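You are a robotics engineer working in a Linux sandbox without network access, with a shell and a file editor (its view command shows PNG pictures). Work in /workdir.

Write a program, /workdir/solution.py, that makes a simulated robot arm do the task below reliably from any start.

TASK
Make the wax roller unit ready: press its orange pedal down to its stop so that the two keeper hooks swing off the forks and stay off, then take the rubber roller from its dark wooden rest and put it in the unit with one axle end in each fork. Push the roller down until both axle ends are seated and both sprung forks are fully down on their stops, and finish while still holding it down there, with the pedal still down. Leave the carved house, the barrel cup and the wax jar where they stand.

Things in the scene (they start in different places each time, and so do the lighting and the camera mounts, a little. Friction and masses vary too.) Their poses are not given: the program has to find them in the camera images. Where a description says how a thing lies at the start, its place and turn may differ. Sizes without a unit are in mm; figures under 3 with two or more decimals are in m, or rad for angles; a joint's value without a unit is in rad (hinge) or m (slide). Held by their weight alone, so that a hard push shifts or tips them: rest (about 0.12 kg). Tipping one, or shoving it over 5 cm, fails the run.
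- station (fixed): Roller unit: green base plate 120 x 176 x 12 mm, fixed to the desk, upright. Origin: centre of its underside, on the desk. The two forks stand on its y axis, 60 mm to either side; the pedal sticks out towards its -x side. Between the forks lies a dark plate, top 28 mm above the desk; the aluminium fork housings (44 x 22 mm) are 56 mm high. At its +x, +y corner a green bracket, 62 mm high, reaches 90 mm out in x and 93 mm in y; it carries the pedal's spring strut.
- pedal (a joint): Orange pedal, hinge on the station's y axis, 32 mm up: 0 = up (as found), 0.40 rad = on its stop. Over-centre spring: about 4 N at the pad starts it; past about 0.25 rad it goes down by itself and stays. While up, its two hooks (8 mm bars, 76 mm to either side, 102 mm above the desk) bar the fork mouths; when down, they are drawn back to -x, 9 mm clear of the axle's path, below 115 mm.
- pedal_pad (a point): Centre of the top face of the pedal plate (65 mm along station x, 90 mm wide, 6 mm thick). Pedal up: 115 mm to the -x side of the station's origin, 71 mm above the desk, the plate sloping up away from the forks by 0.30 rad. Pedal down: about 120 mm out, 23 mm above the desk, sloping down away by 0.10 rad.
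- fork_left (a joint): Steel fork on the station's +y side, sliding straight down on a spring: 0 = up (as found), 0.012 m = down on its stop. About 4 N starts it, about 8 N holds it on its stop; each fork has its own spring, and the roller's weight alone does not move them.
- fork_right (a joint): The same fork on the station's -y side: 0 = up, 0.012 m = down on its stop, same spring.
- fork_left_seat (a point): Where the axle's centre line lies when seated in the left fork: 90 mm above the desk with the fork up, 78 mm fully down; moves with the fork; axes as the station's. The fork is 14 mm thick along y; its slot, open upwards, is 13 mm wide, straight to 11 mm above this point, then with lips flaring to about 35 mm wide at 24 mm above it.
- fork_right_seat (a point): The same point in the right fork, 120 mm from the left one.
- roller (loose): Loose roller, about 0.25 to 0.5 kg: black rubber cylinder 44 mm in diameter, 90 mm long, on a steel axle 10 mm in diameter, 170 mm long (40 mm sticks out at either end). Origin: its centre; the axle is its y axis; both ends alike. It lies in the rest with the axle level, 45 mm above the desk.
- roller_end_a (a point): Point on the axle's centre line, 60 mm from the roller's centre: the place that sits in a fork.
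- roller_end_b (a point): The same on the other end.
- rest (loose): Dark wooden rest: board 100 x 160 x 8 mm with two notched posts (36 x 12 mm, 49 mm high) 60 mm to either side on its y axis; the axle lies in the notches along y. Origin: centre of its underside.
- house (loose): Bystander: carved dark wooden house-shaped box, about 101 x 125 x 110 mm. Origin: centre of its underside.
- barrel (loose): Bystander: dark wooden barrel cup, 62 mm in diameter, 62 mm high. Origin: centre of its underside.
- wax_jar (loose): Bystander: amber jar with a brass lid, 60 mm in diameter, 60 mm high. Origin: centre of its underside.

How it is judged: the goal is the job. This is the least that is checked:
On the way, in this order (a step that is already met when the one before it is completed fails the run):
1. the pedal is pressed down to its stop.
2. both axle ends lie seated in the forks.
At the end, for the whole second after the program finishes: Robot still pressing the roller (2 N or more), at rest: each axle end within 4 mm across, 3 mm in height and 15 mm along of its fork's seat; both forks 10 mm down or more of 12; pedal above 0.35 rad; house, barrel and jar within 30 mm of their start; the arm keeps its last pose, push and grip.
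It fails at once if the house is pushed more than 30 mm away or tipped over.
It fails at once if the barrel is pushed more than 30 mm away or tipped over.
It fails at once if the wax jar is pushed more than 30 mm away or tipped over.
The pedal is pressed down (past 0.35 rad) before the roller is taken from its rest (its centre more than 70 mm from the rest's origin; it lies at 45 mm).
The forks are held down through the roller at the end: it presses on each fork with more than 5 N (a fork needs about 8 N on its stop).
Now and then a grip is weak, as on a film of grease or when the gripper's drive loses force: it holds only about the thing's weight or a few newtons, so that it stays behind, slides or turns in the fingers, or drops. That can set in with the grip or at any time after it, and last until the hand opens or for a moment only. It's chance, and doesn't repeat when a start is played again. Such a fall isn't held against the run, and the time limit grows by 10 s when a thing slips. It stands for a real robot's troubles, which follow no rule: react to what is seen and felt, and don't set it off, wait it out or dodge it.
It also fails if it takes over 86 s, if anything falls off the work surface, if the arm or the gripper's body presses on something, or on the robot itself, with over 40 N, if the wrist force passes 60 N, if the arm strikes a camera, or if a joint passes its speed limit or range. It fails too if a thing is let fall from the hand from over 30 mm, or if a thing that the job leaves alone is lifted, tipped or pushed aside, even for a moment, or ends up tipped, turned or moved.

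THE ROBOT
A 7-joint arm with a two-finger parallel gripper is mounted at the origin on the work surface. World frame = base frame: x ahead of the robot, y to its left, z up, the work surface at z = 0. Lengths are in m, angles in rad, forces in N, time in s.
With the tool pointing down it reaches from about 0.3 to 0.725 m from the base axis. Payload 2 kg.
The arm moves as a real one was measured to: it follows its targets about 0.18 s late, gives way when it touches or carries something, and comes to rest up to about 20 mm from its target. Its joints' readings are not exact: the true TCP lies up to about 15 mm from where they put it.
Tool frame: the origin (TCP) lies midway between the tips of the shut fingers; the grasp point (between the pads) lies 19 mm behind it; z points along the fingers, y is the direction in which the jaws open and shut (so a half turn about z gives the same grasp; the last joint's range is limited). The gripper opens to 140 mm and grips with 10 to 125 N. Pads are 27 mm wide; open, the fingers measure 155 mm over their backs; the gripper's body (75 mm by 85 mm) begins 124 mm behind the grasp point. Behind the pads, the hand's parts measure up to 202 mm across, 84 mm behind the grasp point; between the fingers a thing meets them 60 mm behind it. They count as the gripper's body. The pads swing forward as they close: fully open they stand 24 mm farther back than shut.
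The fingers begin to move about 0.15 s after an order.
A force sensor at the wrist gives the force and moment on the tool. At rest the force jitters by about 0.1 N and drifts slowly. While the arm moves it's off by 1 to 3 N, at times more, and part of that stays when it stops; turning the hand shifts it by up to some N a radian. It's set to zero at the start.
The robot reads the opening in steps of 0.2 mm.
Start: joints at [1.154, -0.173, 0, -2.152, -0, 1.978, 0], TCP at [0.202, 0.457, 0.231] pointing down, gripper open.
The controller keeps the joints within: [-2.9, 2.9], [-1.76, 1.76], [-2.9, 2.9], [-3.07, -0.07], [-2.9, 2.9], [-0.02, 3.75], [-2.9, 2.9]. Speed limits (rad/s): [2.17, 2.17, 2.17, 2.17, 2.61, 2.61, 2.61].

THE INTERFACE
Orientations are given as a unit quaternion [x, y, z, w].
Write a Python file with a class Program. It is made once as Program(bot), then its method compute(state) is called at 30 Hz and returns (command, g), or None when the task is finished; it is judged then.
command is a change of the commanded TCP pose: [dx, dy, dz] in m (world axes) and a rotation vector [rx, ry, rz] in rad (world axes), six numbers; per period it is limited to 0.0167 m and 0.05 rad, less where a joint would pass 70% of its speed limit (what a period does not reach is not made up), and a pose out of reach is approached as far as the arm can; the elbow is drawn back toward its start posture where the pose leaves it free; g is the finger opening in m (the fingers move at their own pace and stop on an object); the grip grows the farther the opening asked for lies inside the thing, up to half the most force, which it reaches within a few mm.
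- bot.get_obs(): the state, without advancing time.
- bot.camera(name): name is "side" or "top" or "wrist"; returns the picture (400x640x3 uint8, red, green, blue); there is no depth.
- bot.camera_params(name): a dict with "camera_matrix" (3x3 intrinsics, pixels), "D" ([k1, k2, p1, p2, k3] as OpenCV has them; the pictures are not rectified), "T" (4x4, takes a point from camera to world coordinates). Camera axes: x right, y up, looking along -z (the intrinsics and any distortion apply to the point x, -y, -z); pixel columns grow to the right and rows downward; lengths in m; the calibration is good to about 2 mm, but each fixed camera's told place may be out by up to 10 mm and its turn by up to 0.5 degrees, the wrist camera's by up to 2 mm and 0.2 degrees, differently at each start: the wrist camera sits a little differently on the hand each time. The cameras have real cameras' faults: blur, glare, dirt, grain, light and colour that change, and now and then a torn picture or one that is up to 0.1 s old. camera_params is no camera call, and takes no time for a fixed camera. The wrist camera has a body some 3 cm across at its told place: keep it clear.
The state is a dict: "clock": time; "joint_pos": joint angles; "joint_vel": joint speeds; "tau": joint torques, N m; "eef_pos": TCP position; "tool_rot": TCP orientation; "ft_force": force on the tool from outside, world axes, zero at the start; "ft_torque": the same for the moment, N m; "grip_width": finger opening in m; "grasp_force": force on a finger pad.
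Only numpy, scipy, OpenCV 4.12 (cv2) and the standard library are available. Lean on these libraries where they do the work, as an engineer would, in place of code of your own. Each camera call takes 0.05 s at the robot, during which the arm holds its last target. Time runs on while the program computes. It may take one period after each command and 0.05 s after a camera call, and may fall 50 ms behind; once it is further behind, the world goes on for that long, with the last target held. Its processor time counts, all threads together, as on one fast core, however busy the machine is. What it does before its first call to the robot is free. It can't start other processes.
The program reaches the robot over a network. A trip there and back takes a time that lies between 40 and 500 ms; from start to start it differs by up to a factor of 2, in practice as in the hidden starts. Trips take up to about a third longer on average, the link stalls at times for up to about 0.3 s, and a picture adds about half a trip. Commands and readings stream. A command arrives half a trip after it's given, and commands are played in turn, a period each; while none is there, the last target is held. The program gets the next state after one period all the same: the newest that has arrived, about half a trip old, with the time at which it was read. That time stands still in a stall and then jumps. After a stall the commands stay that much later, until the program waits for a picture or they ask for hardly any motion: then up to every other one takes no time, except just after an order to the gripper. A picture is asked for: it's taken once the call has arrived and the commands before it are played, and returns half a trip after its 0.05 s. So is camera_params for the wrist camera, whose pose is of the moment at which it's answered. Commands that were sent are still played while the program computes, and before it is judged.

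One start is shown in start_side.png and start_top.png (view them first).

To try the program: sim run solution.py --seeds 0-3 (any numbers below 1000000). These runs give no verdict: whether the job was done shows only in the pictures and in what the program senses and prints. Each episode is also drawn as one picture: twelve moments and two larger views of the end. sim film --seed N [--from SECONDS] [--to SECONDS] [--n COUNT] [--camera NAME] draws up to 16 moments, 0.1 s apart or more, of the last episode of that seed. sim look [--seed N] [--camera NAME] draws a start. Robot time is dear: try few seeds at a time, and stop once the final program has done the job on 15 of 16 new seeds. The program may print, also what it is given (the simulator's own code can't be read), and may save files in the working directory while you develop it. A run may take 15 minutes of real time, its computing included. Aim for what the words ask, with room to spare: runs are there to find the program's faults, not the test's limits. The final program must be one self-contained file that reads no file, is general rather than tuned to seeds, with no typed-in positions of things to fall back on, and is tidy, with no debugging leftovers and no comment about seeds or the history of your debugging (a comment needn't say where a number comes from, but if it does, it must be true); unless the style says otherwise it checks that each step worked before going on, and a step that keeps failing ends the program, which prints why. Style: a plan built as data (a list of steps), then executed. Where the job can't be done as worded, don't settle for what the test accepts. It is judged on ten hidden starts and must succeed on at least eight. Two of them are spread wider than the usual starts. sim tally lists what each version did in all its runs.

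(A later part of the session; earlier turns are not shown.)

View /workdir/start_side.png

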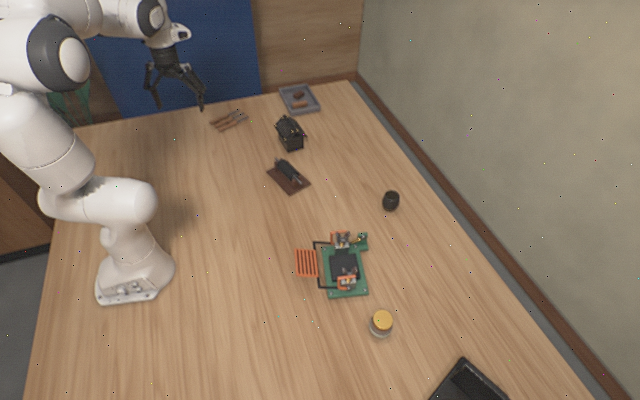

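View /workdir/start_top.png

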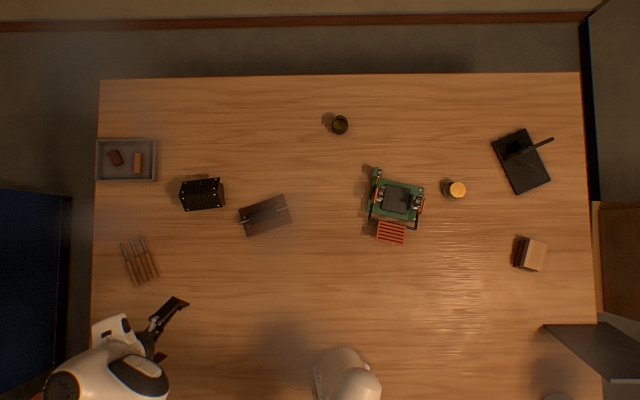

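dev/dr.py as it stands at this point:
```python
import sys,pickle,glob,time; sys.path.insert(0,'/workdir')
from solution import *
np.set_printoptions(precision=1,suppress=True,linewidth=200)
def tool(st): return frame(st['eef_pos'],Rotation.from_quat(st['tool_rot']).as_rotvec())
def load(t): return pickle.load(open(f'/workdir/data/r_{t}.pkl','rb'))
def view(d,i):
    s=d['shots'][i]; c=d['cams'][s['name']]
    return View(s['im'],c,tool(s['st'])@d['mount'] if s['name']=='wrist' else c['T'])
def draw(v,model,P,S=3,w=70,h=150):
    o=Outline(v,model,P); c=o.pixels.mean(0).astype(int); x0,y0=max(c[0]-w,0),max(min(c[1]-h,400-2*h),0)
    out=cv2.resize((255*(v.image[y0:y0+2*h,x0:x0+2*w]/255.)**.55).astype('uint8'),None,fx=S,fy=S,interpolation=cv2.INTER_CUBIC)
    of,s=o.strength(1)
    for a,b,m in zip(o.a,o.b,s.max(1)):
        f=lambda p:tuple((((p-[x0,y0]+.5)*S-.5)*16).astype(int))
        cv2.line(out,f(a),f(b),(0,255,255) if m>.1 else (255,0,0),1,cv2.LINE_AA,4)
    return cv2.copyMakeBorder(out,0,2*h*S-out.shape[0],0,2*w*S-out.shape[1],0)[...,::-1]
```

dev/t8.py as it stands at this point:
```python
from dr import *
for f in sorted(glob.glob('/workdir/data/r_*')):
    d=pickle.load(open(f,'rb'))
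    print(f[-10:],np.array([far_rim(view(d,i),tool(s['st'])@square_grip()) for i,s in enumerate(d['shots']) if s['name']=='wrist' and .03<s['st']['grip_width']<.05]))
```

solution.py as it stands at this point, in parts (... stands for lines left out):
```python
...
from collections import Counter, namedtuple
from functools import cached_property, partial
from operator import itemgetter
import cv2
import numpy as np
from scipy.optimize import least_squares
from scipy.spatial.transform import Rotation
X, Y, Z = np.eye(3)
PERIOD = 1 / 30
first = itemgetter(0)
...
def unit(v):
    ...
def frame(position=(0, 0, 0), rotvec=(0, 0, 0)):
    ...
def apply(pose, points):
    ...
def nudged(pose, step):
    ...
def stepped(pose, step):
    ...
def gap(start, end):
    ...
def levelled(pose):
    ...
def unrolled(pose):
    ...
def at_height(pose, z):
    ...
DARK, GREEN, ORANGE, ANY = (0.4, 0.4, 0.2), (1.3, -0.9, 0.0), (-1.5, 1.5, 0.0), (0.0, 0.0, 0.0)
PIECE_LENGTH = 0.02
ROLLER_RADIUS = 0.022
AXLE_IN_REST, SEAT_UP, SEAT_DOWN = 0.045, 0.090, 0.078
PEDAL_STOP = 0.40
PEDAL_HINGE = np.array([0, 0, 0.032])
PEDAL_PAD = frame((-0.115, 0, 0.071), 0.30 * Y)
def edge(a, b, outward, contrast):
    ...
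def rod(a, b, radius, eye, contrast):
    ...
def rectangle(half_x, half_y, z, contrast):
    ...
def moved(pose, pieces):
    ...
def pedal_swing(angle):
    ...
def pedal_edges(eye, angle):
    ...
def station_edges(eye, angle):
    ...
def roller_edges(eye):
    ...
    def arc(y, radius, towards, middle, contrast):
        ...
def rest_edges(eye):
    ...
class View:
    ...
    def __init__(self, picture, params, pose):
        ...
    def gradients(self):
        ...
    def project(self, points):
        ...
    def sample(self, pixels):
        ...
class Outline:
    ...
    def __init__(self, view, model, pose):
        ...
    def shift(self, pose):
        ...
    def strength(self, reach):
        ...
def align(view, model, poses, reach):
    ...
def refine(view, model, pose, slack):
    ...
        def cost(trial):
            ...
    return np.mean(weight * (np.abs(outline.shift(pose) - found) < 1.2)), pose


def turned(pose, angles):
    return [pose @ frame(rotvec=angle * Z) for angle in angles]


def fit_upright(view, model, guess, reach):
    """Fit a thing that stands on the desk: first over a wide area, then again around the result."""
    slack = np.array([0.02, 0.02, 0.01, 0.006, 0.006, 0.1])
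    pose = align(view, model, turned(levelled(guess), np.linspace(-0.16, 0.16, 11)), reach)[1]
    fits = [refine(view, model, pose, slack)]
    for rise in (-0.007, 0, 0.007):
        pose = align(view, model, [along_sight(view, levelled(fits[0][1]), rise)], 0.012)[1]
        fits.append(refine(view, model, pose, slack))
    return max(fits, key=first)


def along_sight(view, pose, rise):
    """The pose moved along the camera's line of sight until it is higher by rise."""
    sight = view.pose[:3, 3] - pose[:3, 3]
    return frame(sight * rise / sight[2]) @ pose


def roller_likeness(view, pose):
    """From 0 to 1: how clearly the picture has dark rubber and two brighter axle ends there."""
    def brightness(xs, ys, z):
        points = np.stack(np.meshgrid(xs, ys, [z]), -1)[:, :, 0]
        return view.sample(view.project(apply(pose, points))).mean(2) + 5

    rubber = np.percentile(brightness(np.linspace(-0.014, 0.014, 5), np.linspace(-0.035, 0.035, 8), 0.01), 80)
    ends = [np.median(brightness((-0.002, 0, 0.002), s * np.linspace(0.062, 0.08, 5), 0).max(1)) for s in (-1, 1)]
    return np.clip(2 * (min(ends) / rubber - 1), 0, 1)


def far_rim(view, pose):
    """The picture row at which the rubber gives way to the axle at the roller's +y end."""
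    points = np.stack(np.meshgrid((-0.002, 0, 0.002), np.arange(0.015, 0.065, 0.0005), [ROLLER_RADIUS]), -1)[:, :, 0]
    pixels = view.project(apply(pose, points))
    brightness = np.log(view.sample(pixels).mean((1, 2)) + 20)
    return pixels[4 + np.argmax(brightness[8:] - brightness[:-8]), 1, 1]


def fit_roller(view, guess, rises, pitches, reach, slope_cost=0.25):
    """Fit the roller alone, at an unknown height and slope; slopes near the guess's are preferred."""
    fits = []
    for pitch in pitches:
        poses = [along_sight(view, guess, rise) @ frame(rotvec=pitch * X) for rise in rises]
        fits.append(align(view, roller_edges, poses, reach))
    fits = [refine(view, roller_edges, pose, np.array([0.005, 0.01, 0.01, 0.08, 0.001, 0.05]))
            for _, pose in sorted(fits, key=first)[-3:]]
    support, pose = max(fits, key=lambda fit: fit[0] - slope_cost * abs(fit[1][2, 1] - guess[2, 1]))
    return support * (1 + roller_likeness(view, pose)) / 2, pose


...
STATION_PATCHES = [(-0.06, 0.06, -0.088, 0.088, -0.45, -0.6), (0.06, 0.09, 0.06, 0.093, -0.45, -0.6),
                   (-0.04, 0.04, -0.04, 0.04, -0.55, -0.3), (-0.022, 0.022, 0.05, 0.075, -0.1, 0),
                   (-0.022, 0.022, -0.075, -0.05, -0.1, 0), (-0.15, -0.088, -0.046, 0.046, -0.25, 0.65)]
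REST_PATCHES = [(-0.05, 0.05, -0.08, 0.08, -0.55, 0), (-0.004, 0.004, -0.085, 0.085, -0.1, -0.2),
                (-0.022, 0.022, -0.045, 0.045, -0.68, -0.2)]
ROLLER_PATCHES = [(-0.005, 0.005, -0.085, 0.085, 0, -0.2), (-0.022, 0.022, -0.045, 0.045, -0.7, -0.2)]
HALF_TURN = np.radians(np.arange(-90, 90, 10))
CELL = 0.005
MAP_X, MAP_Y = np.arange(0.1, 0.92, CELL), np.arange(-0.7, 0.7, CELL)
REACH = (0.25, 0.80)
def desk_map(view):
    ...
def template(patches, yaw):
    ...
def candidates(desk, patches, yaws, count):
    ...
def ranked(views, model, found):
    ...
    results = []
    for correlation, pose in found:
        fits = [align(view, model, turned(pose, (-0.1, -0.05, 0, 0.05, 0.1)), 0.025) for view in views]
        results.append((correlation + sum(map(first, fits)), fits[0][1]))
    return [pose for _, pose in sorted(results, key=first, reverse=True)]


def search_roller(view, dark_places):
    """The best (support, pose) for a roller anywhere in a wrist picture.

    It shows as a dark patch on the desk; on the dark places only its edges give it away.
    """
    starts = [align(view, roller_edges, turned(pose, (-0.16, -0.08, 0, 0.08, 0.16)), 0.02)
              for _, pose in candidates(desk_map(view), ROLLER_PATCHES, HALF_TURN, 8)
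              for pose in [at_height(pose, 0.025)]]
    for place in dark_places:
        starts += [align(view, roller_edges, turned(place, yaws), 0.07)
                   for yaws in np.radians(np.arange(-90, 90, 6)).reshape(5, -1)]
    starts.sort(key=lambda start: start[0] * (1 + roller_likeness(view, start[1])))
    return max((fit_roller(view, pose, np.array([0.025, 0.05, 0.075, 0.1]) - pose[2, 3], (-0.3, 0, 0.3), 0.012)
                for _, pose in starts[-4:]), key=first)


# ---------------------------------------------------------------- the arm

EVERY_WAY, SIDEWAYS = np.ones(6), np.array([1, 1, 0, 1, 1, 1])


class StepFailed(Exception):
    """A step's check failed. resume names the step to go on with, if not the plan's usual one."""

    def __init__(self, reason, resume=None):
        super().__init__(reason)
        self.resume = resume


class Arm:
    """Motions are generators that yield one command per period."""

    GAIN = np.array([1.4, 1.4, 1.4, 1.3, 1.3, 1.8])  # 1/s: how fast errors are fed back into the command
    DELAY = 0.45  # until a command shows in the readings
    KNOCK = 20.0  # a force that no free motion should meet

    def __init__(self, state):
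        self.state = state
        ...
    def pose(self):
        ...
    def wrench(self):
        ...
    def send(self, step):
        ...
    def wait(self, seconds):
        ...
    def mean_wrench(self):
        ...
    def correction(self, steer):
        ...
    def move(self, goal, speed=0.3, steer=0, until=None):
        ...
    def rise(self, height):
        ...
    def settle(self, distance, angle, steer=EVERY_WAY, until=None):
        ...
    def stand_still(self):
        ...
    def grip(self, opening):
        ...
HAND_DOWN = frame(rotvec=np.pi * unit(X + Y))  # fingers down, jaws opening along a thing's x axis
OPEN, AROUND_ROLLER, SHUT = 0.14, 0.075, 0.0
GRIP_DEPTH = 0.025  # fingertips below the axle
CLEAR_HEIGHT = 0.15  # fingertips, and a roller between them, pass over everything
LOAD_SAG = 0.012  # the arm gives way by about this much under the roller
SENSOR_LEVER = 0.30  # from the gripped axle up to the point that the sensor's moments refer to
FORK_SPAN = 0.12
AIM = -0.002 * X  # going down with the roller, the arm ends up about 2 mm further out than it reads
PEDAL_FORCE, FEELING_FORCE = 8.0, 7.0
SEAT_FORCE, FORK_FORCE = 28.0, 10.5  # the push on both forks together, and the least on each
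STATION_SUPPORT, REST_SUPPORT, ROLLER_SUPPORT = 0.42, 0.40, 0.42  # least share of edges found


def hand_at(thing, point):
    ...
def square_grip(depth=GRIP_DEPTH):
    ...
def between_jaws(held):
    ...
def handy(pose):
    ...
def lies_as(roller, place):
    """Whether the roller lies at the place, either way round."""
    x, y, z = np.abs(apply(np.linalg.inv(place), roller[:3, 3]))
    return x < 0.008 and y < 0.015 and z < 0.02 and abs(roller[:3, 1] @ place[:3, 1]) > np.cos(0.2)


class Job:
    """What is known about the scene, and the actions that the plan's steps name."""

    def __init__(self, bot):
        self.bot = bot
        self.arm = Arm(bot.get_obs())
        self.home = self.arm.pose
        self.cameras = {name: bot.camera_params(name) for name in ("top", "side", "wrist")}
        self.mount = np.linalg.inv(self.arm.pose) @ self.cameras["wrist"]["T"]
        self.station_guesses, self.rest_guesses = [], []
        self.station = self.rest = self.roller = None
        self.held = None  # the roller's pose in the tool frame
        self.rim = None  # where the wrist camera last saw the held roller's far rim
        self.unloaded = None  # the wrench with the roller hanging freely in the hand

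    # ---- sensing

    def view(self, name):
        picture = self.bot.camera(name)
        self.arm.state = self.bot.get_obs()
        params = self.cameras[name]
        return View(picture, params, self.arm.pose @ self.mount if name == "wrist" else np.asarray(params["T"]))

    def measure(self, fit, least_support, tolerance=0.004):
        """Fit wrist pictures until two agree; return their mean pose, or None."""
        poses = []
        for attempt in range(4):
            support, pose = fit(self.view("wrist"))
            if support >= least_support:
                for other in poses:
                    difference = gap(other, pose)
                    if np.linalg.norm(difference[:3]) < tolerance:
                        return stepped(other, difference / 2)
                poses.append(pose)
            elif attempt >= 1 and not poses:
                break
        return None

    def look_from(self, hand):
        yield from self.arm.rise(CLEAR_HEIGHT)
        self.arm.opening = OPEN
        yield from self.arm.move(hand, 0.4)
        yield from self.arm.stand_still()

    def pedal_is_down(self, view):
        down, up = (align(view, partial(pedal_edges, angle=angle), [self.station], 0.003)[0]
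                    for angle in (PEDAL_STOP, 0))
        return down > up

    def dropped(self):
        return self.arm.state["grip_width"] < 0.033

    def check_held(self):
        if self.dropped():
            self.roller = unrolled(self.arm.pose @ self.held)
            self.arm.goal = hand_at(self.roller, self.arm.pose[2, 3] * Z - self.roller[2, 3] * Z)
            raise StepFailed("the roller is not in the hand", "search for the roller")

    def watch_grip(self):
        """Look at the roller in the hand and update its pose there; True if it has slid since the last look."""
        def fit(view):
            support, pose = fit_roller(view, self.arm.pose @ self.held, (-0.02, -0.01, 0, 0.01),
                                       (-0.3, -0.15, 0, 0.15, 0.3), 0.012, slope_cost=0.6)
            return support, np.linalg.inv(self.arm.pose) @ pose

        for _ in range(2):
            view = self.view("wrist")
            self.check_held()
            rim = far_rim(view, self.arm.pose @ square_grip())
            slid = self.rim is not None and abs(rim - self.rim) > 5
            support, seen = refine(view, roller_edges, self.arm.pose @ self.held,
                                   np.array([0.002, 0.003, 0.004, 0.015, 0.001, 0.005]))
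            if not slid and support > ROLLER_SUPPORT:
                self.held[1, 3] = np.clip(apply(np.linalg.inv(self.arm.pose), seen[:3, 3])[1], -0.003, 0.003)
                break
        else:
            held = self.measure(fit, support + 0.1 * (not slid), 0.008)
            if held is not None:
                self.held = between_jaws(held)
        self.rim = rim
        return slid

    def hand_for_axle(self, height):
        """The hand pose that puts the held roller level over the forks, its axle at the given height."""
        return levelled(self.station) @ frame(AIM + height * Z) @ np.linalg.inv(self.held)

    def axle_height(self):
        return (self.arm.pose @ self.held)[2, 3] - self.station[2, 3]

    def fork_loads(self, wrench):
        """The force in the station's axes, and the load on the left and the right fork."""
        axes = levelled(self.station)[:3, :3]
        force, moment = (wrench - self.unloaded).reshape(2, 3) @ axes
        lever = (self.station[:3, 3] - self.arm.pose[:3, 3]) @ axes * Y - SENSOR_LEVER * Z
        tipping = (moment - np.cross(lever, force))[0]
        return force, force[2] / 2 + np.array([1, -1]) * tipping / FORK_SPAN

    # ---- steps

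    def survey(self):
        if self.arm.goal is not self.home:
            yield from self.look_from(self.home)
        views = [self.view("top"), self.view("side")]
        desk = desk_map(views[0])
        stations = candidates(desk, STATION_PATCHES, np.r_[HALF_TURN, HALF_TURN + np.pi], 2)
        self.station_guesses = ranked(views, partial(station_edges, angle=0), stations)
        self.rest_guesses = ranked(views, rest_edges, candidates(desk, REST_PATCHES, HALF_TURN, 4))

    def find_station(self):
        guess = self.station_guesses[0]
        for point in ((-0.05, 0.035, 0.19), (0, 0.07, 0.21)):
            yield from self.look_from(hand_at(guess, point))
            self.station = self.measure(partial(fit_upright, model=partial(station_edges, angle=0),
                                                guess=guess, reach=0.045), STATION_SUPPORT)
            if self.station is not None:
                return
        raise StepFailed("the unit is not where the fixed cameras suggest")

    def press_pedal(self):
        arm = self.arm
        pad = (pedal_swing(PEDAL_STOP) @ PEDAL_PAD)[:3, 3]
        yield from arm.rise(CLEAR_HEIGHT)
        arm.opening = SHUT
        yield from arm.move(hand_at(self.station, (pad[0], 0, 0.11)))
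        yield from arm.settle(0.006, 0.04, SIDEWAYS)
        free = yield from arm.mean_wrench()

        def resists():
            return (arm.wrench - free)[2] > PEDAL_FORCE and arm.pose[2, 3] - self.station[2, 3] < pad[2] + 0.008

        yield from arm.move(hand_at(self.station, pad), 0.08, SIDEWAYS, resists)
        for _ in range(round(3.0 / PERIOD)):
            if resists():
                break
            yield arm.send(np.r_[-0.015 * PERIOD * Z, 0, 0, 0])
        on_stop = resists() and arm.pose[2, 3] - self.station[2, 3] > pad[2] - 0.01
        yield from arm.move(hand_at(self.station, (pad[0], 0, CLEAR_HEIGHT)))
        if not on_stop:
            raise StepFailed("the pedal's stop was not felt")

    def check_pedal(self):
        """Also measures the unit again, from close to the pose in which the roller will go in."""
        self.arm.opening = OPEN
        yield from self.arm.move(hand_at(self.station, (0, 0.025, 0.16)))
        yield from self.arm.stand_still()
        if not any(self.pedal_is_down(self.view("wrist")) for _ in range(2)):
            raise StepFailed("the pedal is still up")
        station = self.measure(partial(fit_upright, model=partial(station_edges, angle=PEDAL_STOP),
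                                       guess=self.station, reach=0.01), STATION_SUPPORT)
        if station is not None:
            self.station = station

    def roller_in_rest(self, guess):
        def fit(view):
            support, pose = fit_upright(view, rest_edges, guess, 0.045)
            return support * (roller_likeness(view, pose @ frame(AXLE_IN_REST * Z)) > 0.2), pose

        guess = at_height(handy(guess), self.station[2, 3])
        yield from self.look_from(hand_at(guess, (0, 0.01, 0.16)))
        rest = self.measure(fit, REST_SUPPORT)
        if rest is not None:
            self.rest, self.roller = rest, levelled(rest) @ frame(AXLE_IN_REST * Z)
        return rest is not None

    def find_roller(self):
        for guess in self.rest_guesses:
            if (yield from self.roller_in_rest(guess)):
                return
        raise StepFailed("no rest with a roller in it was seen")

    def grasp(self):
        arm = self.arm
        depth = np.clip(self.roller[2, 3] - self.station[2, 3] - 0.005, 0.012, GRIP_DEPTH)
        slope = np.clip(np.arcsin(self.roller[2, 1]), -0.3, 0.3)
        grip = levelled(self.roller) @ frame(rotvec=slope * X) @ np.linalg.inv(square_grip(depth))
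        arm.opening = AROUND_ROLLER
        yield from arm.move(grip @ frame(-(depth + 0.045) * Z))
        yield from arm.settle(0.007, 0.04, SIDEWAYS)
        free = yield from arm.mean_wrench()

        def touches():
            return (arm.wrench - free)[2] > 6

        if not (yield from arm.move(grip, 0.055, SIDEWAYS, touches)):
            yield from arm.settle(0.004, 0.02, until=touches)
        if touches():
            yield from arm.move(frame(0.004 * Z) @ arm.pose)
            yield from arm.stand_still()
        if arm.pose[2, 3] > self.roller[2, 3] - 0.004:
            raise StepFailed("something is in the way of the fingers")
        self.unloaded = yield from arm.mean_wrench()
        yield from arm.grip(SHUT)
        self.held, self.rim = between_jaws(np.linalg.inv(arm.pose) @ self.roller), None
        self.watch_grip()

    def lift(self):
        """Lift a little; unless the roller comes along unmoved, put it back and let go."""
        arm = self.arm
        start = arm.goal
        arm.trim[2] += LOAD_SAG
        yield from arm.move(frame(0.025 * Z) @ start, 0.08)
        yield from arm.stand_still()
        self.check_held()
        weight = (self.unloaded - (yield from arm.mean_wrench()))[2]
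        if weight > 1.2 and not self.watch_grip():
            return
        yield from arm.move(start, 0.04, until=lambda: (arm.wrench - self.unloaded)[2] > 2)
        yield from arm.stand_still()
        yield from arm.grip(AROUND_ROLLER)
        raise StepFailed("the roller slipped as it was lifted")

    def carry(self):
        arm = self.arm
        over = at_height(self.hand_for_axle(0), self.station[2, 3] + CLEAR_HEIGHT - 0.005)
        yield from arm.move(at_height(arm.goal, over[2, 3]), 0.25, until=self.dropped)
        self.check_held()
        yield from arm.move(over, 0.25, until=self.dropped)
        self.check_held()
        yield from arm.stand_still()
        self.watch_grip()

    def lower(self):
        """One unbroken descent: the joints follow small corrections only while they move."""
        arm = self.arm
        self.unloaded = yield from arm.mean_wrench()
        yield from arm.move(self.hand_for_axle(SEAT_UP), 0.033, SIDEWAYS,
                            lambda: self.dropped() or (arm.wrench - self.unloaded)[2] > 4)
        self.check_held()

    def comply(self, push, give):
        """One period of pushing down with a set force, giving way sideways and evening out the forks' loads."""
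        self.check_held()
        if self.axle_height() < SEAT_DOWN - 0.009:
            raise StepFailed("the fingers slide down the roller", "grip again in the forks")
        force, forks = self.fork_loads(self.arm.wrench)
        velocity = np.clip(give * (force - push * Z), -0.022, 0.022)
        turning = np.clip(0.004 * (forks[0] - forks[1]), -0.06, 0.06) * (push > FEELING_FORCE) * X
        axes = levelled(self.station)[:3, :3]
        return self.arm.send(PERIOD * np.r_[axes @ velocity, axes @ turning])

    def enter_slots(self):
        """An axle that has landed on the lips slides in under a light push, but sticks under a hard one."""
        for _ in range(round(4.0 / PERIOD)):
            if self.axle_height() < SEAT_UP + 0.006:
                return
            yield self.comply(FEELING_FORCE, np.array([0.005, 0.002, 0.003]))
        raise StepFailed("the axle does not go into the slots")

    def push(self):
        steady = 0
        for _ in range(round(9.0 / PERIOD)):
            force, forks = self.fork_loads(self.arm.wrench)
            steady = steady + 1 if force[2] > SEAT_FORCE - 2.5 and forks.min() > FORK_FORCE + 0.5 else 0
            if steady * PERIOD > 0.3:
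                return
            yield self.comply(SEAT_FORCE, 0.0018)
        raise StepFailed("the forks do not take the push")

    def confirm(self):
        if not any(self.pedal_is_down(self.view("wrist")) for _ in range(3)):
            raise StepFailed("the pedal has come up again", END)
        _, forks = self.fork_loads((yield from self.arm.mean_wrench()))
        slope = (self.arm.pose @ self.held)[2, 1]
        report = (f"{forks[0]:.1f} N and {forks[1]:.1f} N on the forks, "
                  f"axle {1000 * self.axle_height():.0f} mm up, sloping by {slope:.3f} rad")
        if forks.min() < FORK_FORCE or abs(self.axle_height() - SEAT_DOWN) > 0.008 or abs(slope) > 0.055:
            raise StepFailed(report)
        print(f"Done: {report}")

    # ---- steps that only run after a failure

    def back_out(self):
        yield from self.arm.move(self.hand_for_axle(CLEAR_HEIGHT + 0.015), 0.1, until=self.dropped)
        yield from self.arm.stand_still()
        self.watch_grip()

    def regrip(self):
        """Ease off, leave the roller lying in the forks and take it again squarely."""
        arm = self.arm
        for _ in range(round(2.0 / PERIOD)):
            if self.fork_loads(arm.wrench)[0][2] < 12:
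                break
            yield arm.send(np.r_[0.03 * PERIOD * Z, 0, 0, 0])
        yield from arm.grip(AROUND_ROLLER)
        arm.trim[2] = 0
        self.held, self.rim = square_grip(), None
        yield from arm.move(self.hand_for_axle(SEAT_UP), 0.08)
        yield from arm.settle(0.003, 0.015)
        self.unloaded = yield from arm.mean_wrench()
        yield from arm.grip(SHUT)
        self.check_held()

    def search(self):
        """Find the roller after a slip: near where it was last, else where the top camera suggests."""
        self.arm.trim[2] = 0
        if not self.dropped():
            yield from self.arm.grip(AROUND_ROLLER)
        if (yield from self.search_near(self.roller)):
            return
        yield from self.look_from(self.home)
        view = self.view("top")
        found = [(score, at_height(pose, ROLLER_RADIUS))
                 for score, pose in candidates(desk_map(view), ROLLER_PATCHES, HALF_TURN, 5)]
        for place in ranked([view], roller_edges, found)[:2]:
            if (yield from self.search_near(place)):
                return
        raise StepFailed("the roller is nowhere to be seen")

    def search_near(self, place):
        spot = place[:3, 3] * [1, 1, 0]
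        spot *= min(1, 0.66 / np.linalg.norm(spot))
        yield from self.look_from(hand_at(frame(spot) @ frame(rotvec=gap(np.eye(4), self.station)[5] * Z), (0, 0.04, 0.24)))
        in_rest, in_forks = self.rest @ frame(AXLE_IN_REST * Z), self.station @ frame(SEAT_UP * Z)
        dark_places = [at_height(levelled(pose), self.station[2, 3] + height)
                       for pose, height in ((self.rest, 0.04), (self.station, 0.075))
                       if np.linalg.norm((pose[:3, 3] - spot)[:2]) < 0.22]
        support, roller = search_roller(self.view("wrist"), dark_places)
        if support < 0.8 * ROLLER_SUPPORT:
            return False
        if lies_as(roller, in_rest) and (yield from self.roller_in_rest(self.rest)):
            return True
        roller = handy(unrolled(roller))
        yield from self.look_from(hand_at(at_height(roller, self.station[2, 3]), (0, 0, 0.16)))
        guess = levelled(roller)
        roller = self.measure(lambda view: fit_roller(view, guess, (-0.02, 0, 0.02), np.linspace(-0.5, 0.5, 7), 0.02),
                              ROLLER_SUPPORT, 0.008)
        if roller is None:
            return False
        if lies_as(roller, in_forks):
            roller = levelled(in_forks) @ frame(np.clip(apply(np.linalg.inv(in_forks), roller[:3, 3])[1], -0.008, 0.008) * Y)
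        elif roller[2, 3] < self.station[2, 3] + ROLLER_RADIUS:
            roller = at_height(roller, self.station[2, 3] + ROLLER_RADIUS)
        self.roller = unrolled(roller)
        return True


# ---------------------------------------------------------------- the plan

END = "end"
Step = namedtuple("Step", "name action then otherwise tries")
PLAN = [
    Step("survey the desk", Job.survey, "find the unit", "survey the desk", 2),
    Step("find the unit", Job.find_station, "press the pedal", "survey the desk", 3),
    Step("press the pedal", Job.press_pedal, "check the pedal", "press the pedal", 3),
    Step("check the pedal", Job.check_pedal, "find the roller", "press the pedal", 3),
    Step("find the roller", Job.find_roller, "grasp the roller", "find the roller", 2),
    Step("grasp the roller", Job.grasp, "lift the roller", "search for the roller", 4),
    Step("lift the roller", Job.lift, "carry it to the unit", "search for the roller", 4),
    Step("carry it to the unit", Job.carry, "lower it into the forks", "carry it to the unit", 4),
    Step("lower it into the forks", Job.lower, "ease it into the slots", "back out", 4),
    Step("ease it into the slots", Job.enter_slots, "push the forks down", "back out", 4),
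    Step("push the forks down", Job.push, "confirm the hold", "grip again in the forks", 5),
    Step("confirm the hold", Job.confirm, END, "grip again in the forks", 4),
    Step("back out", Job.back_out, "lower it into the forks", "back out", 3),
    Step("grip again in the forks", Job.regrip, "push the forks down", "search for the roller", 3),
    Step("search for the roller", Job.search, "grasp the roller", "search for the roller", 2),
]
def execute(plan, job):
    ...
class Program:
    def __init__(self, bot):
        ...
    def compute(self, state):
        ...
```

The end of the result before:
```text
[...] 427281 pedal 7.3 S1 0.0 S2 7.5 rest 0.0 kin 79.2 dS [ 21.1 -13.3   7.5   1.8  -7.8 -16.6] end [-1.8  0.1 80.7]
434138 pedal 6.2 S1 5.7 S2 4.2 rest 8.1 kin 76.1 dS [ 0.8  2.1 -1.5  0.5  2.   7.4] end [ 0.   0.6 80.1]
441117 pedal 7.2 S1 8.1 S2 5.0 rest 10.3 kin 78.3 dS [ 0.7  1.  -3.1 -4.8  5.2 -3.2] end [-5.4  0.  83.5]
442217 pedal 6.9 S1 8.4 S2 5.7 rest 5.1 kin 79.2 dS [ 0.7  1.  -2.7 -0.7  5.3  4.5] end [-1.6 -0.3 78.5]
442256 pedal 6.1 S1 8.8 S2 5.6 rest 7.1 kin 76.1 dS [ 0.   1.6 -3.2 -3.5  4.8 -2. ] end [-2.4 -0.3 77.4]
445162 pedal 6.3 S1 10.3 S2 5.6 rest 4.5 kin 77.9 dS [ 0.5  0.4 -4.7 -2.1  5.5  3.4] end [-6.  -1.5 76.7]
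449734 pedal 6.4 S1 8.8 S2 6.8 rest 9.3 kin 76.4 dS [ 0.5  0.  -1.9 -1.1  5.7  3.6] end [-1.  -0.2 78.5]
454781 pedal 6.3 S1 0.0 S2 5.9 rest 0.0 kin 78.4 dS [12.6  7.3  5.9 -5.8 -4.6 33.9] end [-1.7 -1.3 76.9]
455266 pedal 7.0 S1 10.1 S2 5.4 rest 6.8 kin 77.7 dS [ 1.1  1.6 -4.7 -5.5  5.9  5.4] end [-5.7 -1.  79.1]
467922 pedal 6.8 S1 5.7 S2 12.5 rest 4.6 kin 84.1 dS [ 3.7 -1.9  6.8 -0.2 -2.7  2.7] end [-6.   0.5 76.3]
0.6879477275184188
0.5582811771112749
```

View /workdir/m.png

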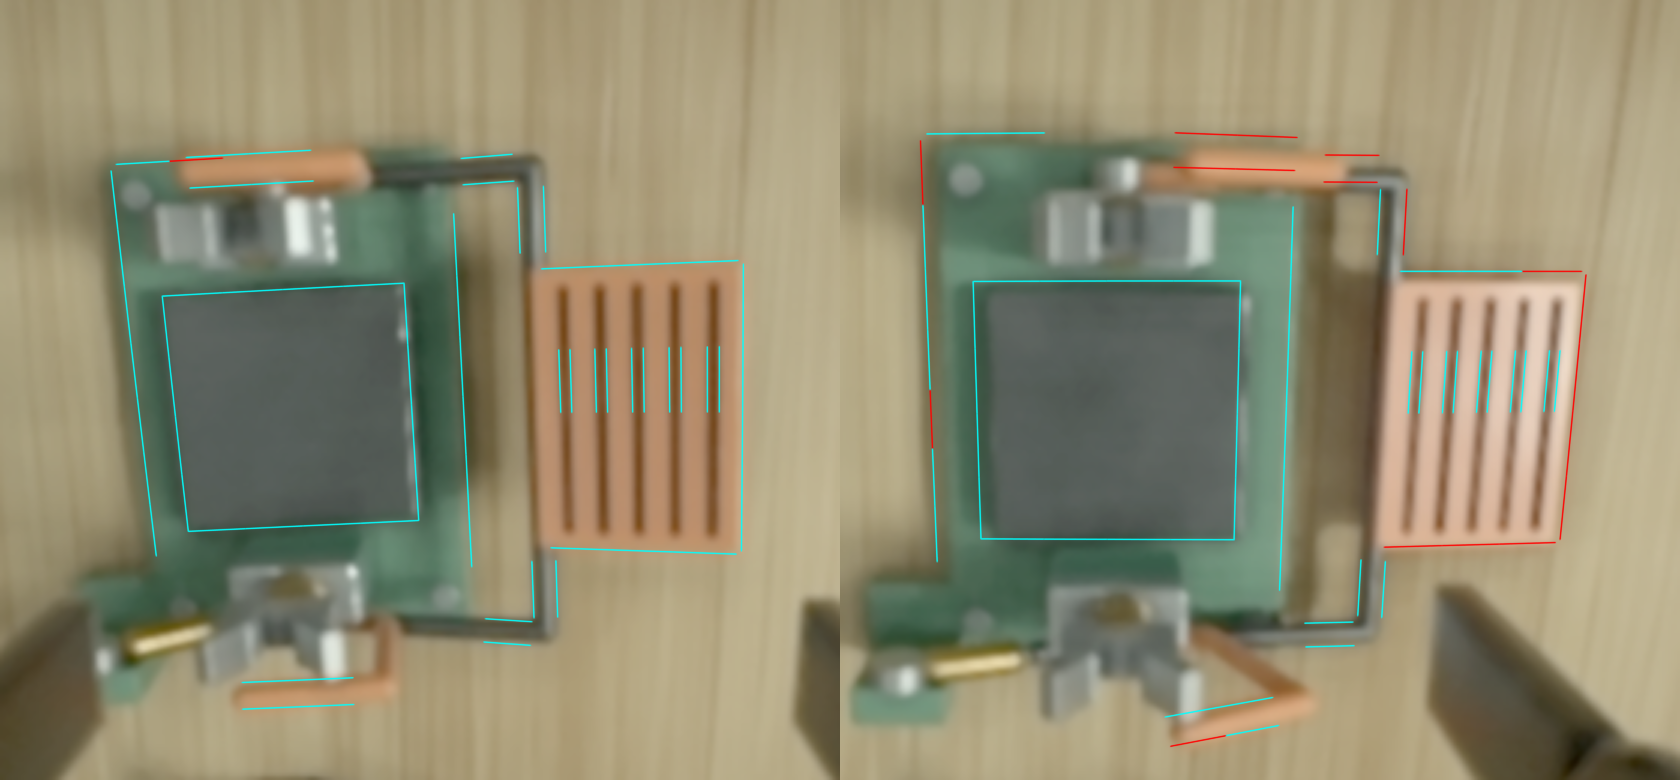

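```bash
cd /workdir; python3 - <<'E'
s=open('solution.py').read()
def sub(a,b,new):
    global s
    i=s.index(a); j=s.index(b,i) if b else len(s); s=s[:i]+new+s[j:]
def rep(a,b):
    global s
    assert a in s,a; s=s.replace(a,b)
sub("def fit_upright","def along_sight",'''def fit_upright(view, model, guess, reach, height_known=True):
    """Fit a thing that stands on the desk: first over a wide area, then again around the result."""
    slack = np.array([0.02, 0.02, 0.0001 if height_known else 0.01, 0.005, 0.005, 0.1])
    pose = align(view, model, turned(levelled(guess), np.linspace(-0.16, 0.16, 11)), reach)[1]
    fits = [refine(view, model, pose, slack)]
    for rise in (0,) if height_known else (-0.007, 0, 0.007):
        pose = align(view, model, [along_sight(view, levelled(fits[0][1]), rise)], 0.012)[1]
        fits.append(refine(view, model, pose, slack))
    return max(fits, key=first)


''')
rep("guess=guess, reach=0.045), STATION","guess=guess, reach=0.045, height_known=False), STATION")
sub("        on_stop = ","    def check_pedal",'''        desk_level = arm.pose[2, 3] - pad[2]
        on_stop = resists() and desk_level > self.station[2, 3] - 0.012
        yield from arm.move(hand_at(self.station, (pad[0], 0, CLEAR_HEIGHT)))
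        if not on_stop:
            raise StepFailed("the pedal's stop was not felt")
        self.station = at_height(self.station, desk_level)

''')
rep('''    def press_pedal(self):
''','''    def press_pedal(self):
        """Press with shut fingers. The stop also tells the desk's level better than any picture."""
''')
rep("< pad[2] + 0.008","< pad[2] + 0.012")
rep("AIM = -0.002 * X  # going down with the roller, the arm ends up about 2 mm further out than it reads","AIM = -0.003 * X  # the readings with the axle in the slots lie about this far from the seen seats")
rep("[1.4, 1.4, 1.4, 1.3, 1.3, 1.8]","[1.1, 1.1, 1.3, 1.5, 1.5, 1.8]")
rep('''        for _ in range(round(4.0 / PERIOD)):
            if self.axle_height() < SEAT_UP + 0.006:
                return
            yield self.comply(FEELING_FORCE, np.array([0.005, 0.002, 0.003]))
        raise StepFailed("the axle does not go into the slots")
''','''        for _ in range(round(4.0 / PERIOD)):
            if self.axle_height() < SEAT_UP + 0.006:
                return
            yield self.comply(FEELING_FORCE, np.array([0.005, 0.002, 0.003]))
        if self.axle_height() > SEAT_UP + 0.016:
            raise StepFailed("the axle does not go into the slots")
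''')
rep('''        elif roller[2, 3] < self.station[2, 3] + ROLLER_RADIUS:
            roller = at_height(roller, self.station[2, 3] + ROLLER_RADIUS)
''','''        elif roller[2, 3] < self.station[2, 3] + ROLLER_RADIUS + 0.006:
            roller = at_height(roller, self.station[2, 3] + ROLLER_RADIUS)
''')
open('solution.py','w').write(s)
E
cat > dev/inject.txt <<'E'
_Q=Program
class Program(_Q):
    """test only: loosen the grip once, SCEN = (method, delay, seconds or None = until opened, opening)"""
    def __init__(s,bot):
        _Q.__init__(s,bot); s.sc=SCEN[int(s.tag)%len(SCEN)] if not isinstance(SCEN,dict) else SCEN[s.tag]; s.n=0; s.done=False; print('SCEN',s.sc)
    def compute(s,st):
        r=_Q.compute(s,st)
        if r is None or s.done: return r
        g=s.commands.gi_yieldfrom
        if s.n or (g is not None and g.__name__==s.sc[0]): s.n+=1
        t=s.n/30-s.sc[1]
        if s.n and t>0:
            if r[1]>.05 or (s.sc[2] and t>s.sc[2]): s.done=True
            elif st['grip_width']>.03: return r[0],s.sc[3]
        return r
E
cat > dev/inj.sh <<'E'
cd /workdir; (cat solution.py dev/wrap.txt; echo "SCEN=$2"; cat dev/inject.txt) > dev/injected.py; sim run dev/injected.py --seeds $1
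E
bash dev/inj.sh 1,2,3,9 "{'427281':('lift',0,None,.0445),'442217':('carry',1.6,None,.0445),'454781':('push',.5,None,.0438),'442256':('lower',.5,None,.0445)}" | grep -v ' up 0'
```

```text
seed 1: ran (63.52 s, 3.73 s of it while the program computed)
  peaks (forces smoothed over 0.04 s; joint_speed as a share of its limit): {'wrist_N': 22.88, 'joint_speed': 0.56}
  printed:
    tag 427281
    SCEN ('lift', 0, None, 0.0445)
      0.1 s: survey the desk
      1.6 s: find the unit
      6.7 s: press the pedal
     11.8 s: check the pedal
     14.3 s: find the roller
     18.3 s: grasp the roller
           rim 341.8
     23.1 s: lift the roller
    Failed to lift the roller: the roller slipped as it was lifted
     26.7 s: search for the roller
           ro 0.56 [  517.    20.    51.   113.   -95. -1483.]
           ro 0.61 [ 539.  -33.   -1.   45.   -7. -313.]
           ro 0.4 [ 739.  246.   61.    2.   -0. -173.]
           ro 0.55 [522. -24.  72.  65.   4. 100.]
           ro 0.47 [ 544.  -19.  -35. -119.   16. -339.]
           ro 0.56 [ 544.  -19.  -37.  -94.   13. -338.]
     32.4 s: grasp the roller
    Failed to grasp the roller: something is in the way of the fingers
     35.8 s: search for the roller
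           ro 0.58 [ 539.  -31.   17. -218.   29. -341.]
           ro 0.5 [ 733.  188.   58.  -13.   -8. 1139.]
           ro 0.58 [542. -10.  22. -48. -10. 466.]
           ro 0.64 [522. -25.  49.  -1.  -0. 101.]
     41.4 s: grasp the roller
           rim 342.5
     47.0 s: lift the roller
           rim 342.5
     48.7 s: carry it to the unit
           rim 341.8
     53.5 s: lower it into the forks
     56.7 s: ease it into the slots
     58.5 s: push the forks down
     61.4 s: confirm the hold
    Done: 13.6 N and 13.6 N on the forks, axle 79 mm up, sloping by 0.022 rad
seed 2: ran (65.69 s, 3.03 s of it while the program computed)
  peaks (forces smoothed over 0.04 s; joint_speed as a share of its limit): {'wrist_N': 23.38, 'joint_speed': 0.54}
  printed:
    tag 442217
    SCEN ('carry', 1.6, None, 0.0445)
      0.2 s: survey the desk
      1.6 s: find the unit
      8.2 s: press the pedal
     13.0 s: check the pedal
     15.5 s: find the roller
     18.2 s: grasp the roller
           rim 338.7
     23.2 s: lift the roller
           rim 338.7
     24.8 s: carry it to the unit
           rim 306.6
           rim 306.6
           ro 0.15 [ 661. -141.  176.  112.  -29. -334.]
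           ro 0.14 [ 657. -147.  198.  -81.   -4. -296.]
           ro 0.16 [ 660. -141.  176.  111.  -29. -333.]
     31.1 s: lower it into the forks
     34.7 s: ease it into the slots
     35.2 s: push the forks down
    Failed to push the forks down: the fingers slide down the roller
     36.6 s: grip again in the forks
    Failed to grip again in the forks: the roller is not in the hand
     40.9 s: search for the roller
           ro 0.4 [ 378.  167.   19.    3.   -1. -783.]
           ro 0.42 [ 679. -162.   80.  -36.   -3.  139.]
           ro 0.28 [  674.   -89.    21.  -249.   209. -1411.]
           ro 0.71 [  482.    -5.    22.   -22.    13. -1018.]
           ro 0.65 [  484.    -6.    25.     5.    -3. -1012.]
           ro 0.84 [ 486.   -3.   19.   27.  -20. -969.]
     46.0 s: grasp the roller
           rim 324.0
     51.4 s: lift the roller
           rim 320.1
     53.0 s: carry it to the unit
           rim 320.9
     56.6 s: lower it into the forks
     60.0 s: ease it into the slots
     60.3 s: push the forks down
     63.6 s: confirm the hold
    Done: 14.3 N and 12.2 N on the forks, axle 82 mm up, sloping by 0.007 rad
seed 3: ran (45.7 s, 1.72 s of it while the program computed)
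  peaks (forces smoothed over 0.04 s; joint_speed as a share of its limit): {'wrist_N': 27.0, 'joint_speed': 0.47}
  printed:
    tag 454781
    SCEN ('push', 0.5, None, 0.0438)
      0.1 s: survey the desk
      1.5 s: find the unit
      6.4 s: press the pedal
     11.5 s: check the pedal
     13.9 s: find the roller
     18.2 s: grasp the roller
           rim 340.2
     23.0 s: lift the roller
           rim 340.2
     24.7 s: carry it to the unit
           rim 340.2
     29.7 s: lower it into the forks
     33.5 s: ease it into the slots
     33.6 s: push the forks down
    Failed to push the forks down: the fingers slide down the roller
     36.0 s: grip again in the forks
     40.5 s: push the forks down
     43.7 s: confirm the hold
    Done: 11.8 N and 14.5 N on the forks, axle 77 mm up, sloping by 0.001 rad
seed 9: ran (50.17 s, 1.95 s of it while the program computed)
  peaks (forces smoothed over 0.04 s; joint_speed as a share of its limit): {'wrist_N': 26.0, 'joint_speed': 0.5}
  printed:
    tag 442256
    SCEN ('lower', 0.5, None, 0.0445)
      0.1 s: survey the desk
      1.5 s: find the unit
      6.7 s: press the pedal
     11.7 s: check the pedal
     14.1 s: find the roller
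     18.1 s: grasp the roller
           rim 344.8
     22.9 s: lift the roller
           rim 344.8
     24.5 s: carry it to the unit
           rim 344.0
     28.0 s: lower it into the forks
     28.9 s: ease it into the slots
    Failed to ease it into the slots: the axle does not go into the slots
     32.9 s: back out
           rim 300.9
           rim 300.9
           ro 0.2 [528.  92. 173. -30. -38. 137.]
           ro 0.21 [528.  91. 174. -31. -38. 137.]
     35.0 s: lower it into the forks
     38.6 s: ease it into the slots
     39.5 s: push the forks down
    Failed to push the forks down: the fingers slide down the roller
     40.8 s: grip again in the forks
     45.0 s: push the forks down
     48.2 s: confirm the hold
    Done: 14.0 N and 12.1 N on the forks, axle 77 mm up, sloping by -0.002 rad
seed 1 drawn, picture: /workdir/pics/film_24_1.png
seed 2 drawn, picture: /workdir/pics/film_24_2.png
seed 3 drawn, picture: /workdir/pics/film_24_3.png
seed 9 drawn, picture: /workdir/pics/film_24_9.png
4 run
```

```bash
cd /workdir/dev; mkdir -p ../data/inj; cp ../data/r_427281.pkl ../data/inj/a1.pkl; cp ../data/r_442217.pkl ../data/inj/a2.pkl; cat > t11.py <<'E'
from dr import *
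ims=[]
for f in ('a1','a2'):
    d=pickle.load(open(f'/workdir/data/inj/{f}.pkl','rb'))
    for i,s in enumerate(d['shots']):
        if s['held'] is not None and s['st']['grip_width']>.1: ims.append(s['im']); print(f,i,s['st']['clock'],s['st']['eef_pos']*1e3)
ims=[ims[i] for i in (0,1,3,4,6,7)]
cv2.imwrite('/workdir/m.png',np.vstack([np.hstack(ims[:3]),np.hstack(ims[3:])])[...,::-1])
E
python3 t11.py
```

View /workdir/m.png

```text
a1 10 29.3833 [511.1  16.2 238.3]
a1 11 31.9333 [537.6 -31.1 161.5]
a1 12 32.3583 [537.6 -31.1 161.5]
a1 13 38.7917 [538.3   6.3 235.5]
a1 14 41.0667 [514.8 -27.4 162.9]
a1 15 41.4333 [514.8 -27.4 162.9]
a2 16 42.5 [ 649.9 -108.2  237.2]
a2 17 45.4917 [479.   -4.5 164.3]
a2 18 45.975 [479.   -4.9 164.3]
```

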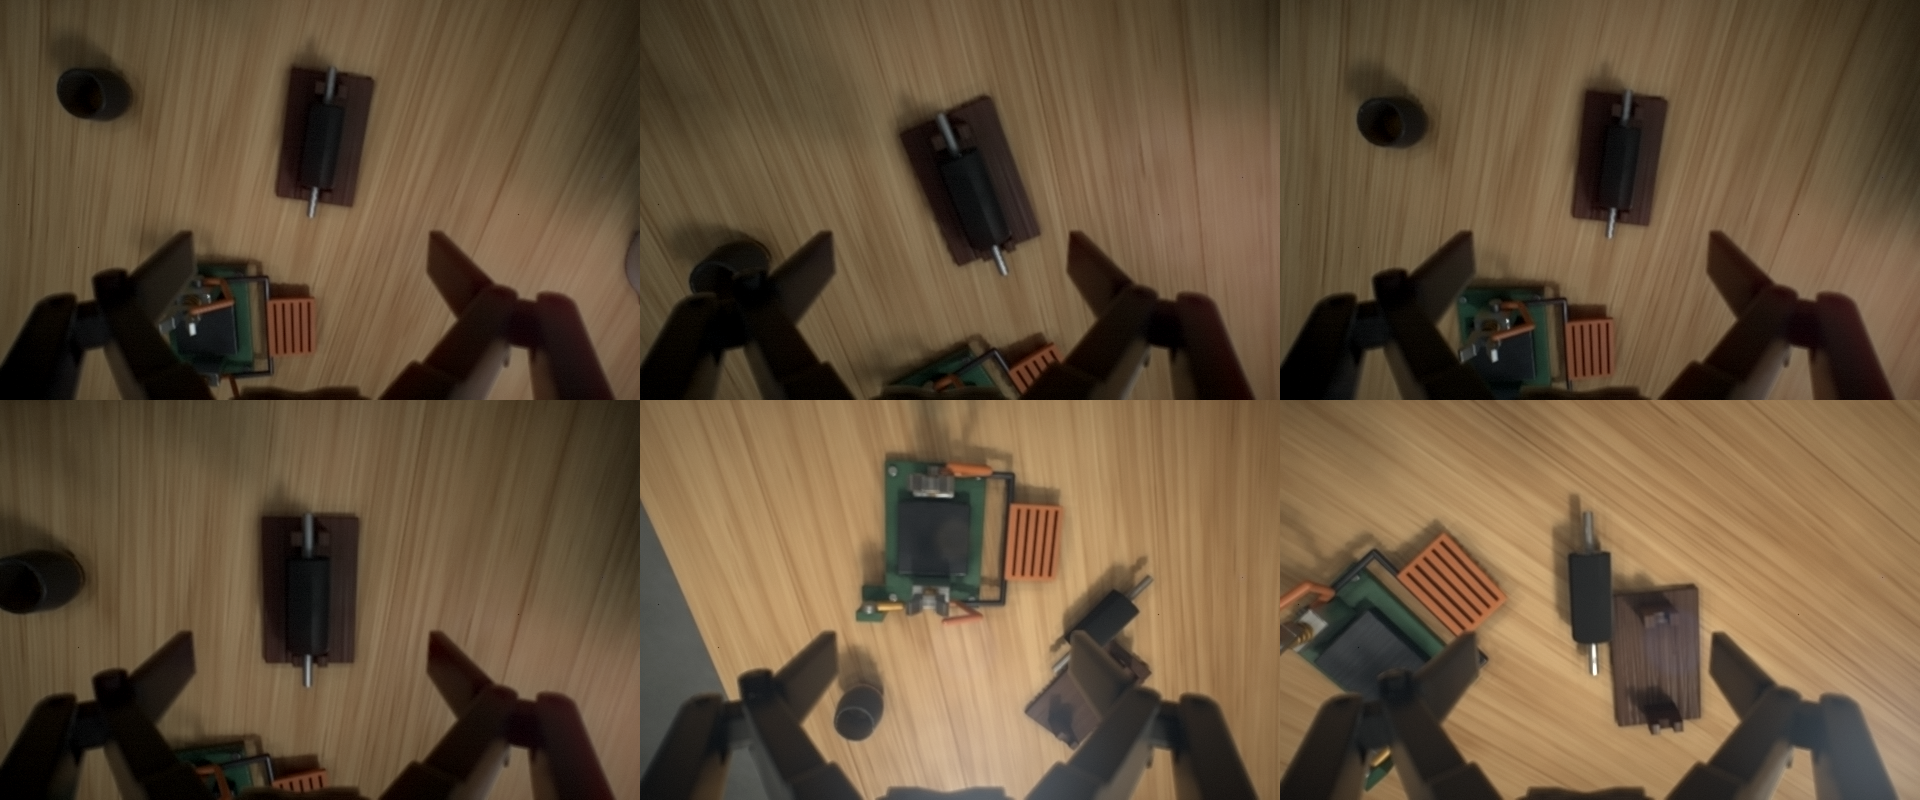

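```bash
cd /workdir; python3 - <<'E'
s=open('solution.py').read()
def sub(a,b,new):
    global s
    i=s.index(a); j=s.index(b,i) if b else len(s); s=s[:i]+new+s[j:]
def rep(a,b):
    global s
    assert a in s,a; s=s.replace(a,b)
sub("def roller_likeness","def far_rim",'''def roller_likeness(view, pose):
    """From 0 to 1: how clearly two axle ends stand out there, from the rubber and from what lies beside them."""
    def log_colours(xs, ys, z):
        points = np.stack(np.meshgrid(xs, ys, [z]), -1)[:, :, 0]
        return np.log(view.sample(view.project(apply(pose, points))) + 8)

    rubber = np.percentile(log_colours(np.linspace(-0.014, 0.014, 5), np.linspace(-0.035, 0.035, 8), 0.01).mean(2), 80)
    evidence = []
    for s in (-1, 1):
        left, *axle, right = log_colours((-0.009, -0.002, 0, 0.002, 0.009), s * np.linspace(0.062, 0.082, 8), 0).mean(0)
        ridge = max((colour - left) @ (colour - right) for colour in axle)
        evidence += [np.sqrt(max(ridge, 0)) / 0.25, (np.mean(axle, 1).max() - rubber) / 0.3]
    return np.clip(min(evidence), 0, 1)


''')
rep('''    support, pose = max(fits, key=lambda fit: fit[0] - slope_cost * abs(fit[1][2, 1] - guess[2, 1]))
    return support * (1 + roller_likeness(view, pose)) / 2, pose
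''','''    fits = [(support * (1 + 2 * roller_likeness(view, pose)) / 3, pose) for support, pose in fits]
    return max(fits, key=lambda fit: fit[0] - slope_cost * abs(fit[1][2, 1] - guess[2, 1]))
''')
sub("def search_roller","# ------",'''def search_roller(view, holders):
    """The best (support, pose) for a roller anywhere in a wrist picture.

    It shows as a dark patch on the desk. At the holders (its poses in the rest and in the
    forks) the ground is dark too, so there its edges are searched for at every heading.
    """
    starts = [align(view, roller_edges, turned(at_height(pose, 0.028), (-0.16, -0.08, 0, 0.08, 0.16)), 0.02)
              for _, pose in candidates(desk_map(view), ROLLER_PATCHES, HALF_TURN, 8)]
    for holder in holders:
        starts += [align(view, roller_edges, turned(holder @ frame(-0.01 * Z), yaws), 0.07)
                   for yaws in np.radians(np.arange(-90, 90, 5)).reshape(12, -1)]
    starts.sort(key=lambda start: start[0] * (1 + 2 * roller_likeness(view, start[1])))
    return max((fit_roller(view, pose, np.array([0.028, 0.05, 0.075, 0.1]) - pose[2, 3], (-0.3, 0, 0.3), 0.012)
                for pose in [pose for _, pose in starts[-4:]] + holders), key=first)


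''')
sub("    def dropped","    def watch_grip",'''    def dropped(self):
        return self.arm.state["grip_width"] < 0.033 or self.arm.state["grasp_force"] < 0.3

    def check_held(self):
        if self.dropped():
            raise StepFailed("the roller is not felt in the hand", "feel the grip again")

''')
sub("    def search(","        yield from self.look_from(self.home)\n        view",'''    def feel_grip(self):
        """Stop, and tell a lost roller from a grip that was weak for a moment."""
        arm = self.arm
        self.roller = unrolled(arm.pose @ self.held)
        arm.goal = levelled(stepped(arm.command, -arm.trim) @ np.linalg.inv(HAND_DOWN)) @ HAND_DOWN
        yield from arm.wait(0.5)
        if self.dropped():
            raise StepFailed("the roller is gone")

    def search(self):
        """Find the roller after a slip: near where it was last, else where the top camera suggests."""
        self.arm.trim[2] = 0
        if self.arm.state["grip_width"] > 0.033:
            yield from self.arm.grip(AROUND_ROLLER)
        near_rest = np.linalg.norm((self.roller - self.rest)[:2, 3]) < 0.02
        if near_rest and (yield from self.roller_in_rest(self.rest)):
            return
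        if (yield from self.search_near(self.roller)):
            return
''')
sub("    def search_near","        if support < 0.8",'''    def search_near(self, place):
        spot = place[:3, 3] * [1, 1, 0]
        spot *= min(1, 0.66 / np.linalg.norm(spot))
        in_rest, in_forks = self.rest @ frame(AXLE_IN_REST * Z), self.station @ frame(SEAT_UP * Z)
        yield from self.look_from(hand_at(frame(spot - in_forks[:3, 3]) @ in_forks, (0, 0.06, 0.25)))
        holders = [pose for pose in (in_rest, in_forks) if np.linalg.norm(pose[:3, 3] - spot) < 0.25]
        support, roller = search_roller(self.view("wrist"), holders)
''')
rep('''    Step("search for the roller"''','''    Step("feel the grip again", Job.feel_grip, "carry it to the unit", "search for the roller", 4),
    Step("search for the roller"''')
open('solution.py','w').write(s)
E
cat > dev/t12.py <<'E'
from dr import *
for f in sorted(glob.glob('/workdir/data/r_*'))+['/workdir/data/inj/a1.pkl','/workdir/data/inj/a2.pkl']:
    d=pickle.load(open(f,'rb')); sh=d['shots']
    if sh[-1]['held'] is None: continue
    R=sh[-1]['rest']@frame(.045*Z); F=sh[-1]['station']@frame(.09*Z)
    idx=[[i for i,s in enumerate(sh) if s['held'] is not None][0]-1] if 'inj' not in f else ([10,11,13] if 'a1' in f else [16,17])
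    for i in idx:
        v=view(d,i); t0=time.time(); s,p=search_roller(v,[R@frame((.02,.02,0),.7*Z)]); 
        print(f[-10:],i,'true like %.2f'%roller_likeness(v,R),'found %.2f'%s,apply(np.linalg.inv(R),p[:3,3])*1e3,'%.2f'%abs(p[:3,1]@R[:3,1]),'%.1fs'%(time.time()-t0),end=' | ')
    v=view(d,5); s,p=search_roller(v,[F]); print('empty station %.2f'%s,np.linalg.norm(p[:3,3]-R[:3,3]).round(2), 'seated like %.2f'%roller_likeness(view(d,len(sh)-1-(sh[-1]['name']!='wrist')),tool(sh[-1]['st'])@sh[-1]['held']))
E
cd dev; python3 t12.py
```

```text
426243.pkl 8 true like 1.00 found 0.70 [ 0.3  0.3 -0.9] 1.00 0.8s | empty station 0.47 0.33 seated like 1.00
427281.pkl 8 true like 1.00 found 0.69 [-4.3  1.2 -1.3] 1.00 0.8s | empty station 0.21 0.31 seated like 0.00
434138.pkl 8 true like 1.00 found 0.62 [  0.1   3.9 -12.9] 1.00 0.8s | empty station 0.51 0.43 seated like 1.00
441117.pkl 9 true like 1.00 found 0.64 [-0.5  3.8 -8.2] 1.00 0.8s | empty station 0.32 0.4 seated like 0.87
442217.pkl 8 true like 1.00 found 0.54 [-0.2  1.2 -3.6] 1.00 0.8s | empty station 0.24 0.3 seated like 1.00
442256.pkl 8 true like 1.00 found 0.46 [-0.5  0.8 -0.5] 1.00 0.8s | empty station 0.43 0.33 seated like 1.00
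445162.pkl 8 true like 1.00 found 0.68 [ 0.1  1.3 -5.2] 1.00 0.9s | empty station 0.40 0.34 seated like 1.00
449734.pkl 8 true like 1.00 found 0.19 [ 5.7  2.7 -5.9] 0.99 0.9s | empty station 0.49 0.47 seated like 1.00
454781.pkl 8 true like 1.00 found 0.71 [-2.   0.4 -3.7] 1.00 0.9s | empty station 0.36 0.36 seated like 1.00
455266.pkl 8 true like 1.00 found 0.65 [-1.4  0.3 -1.7] 1.00 0.8s | 
Traceback (most recent call last):
  File "/workdir/dev/t12.py", line 10, in <module>
    v=view(d,5); s,p=search_roller(v,[F]); print('empty station %.2f'%s,np.linalg.norm(p[:3,3]-R[:3,3]).round(2), 'seated like %.2f'%roller_likeness(view(d,len(sh)-1-(sh[-1]['name']!='wrist')),tool(sh[-1]['st'])@sh[-1]['held']))
                     ~~~~~~~~~~~~~^^^^^^^
  File "/workdir/solution.py", line 397, in search_roller
    starts = [align(view, roller_edges, turned(at_height(pose, 0.028), (-0.16, -0.08, 0, 0.08, 0.16)), 0.02)
              ~~~~~^^^^^^^^^^^^^^^^^^^^^^^^^^^^^^^^^^^^^^^^^^^^^^^^^^^^^^^^^^^^^^^^^^^^^^^^^^^^^^^^^^^^^^^^^
  File "/workdir/solution.py", line 235, in align
    slopes = cv2.remap(gradient, pixels[chosen], None, cv2.INTER_LINEAR)
cv2.error: OpenCV(4.12.0) /io/opencv/modules/imgproc/src/imgwarp.cpp:1713: error: (-215:Assertion failed) dst.cols < SHRT_MAX && dst.rows < SHRT_MAX && src.cols < SHRT_MAX && src.rows < SHRT_MAX in function 'remap'
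```

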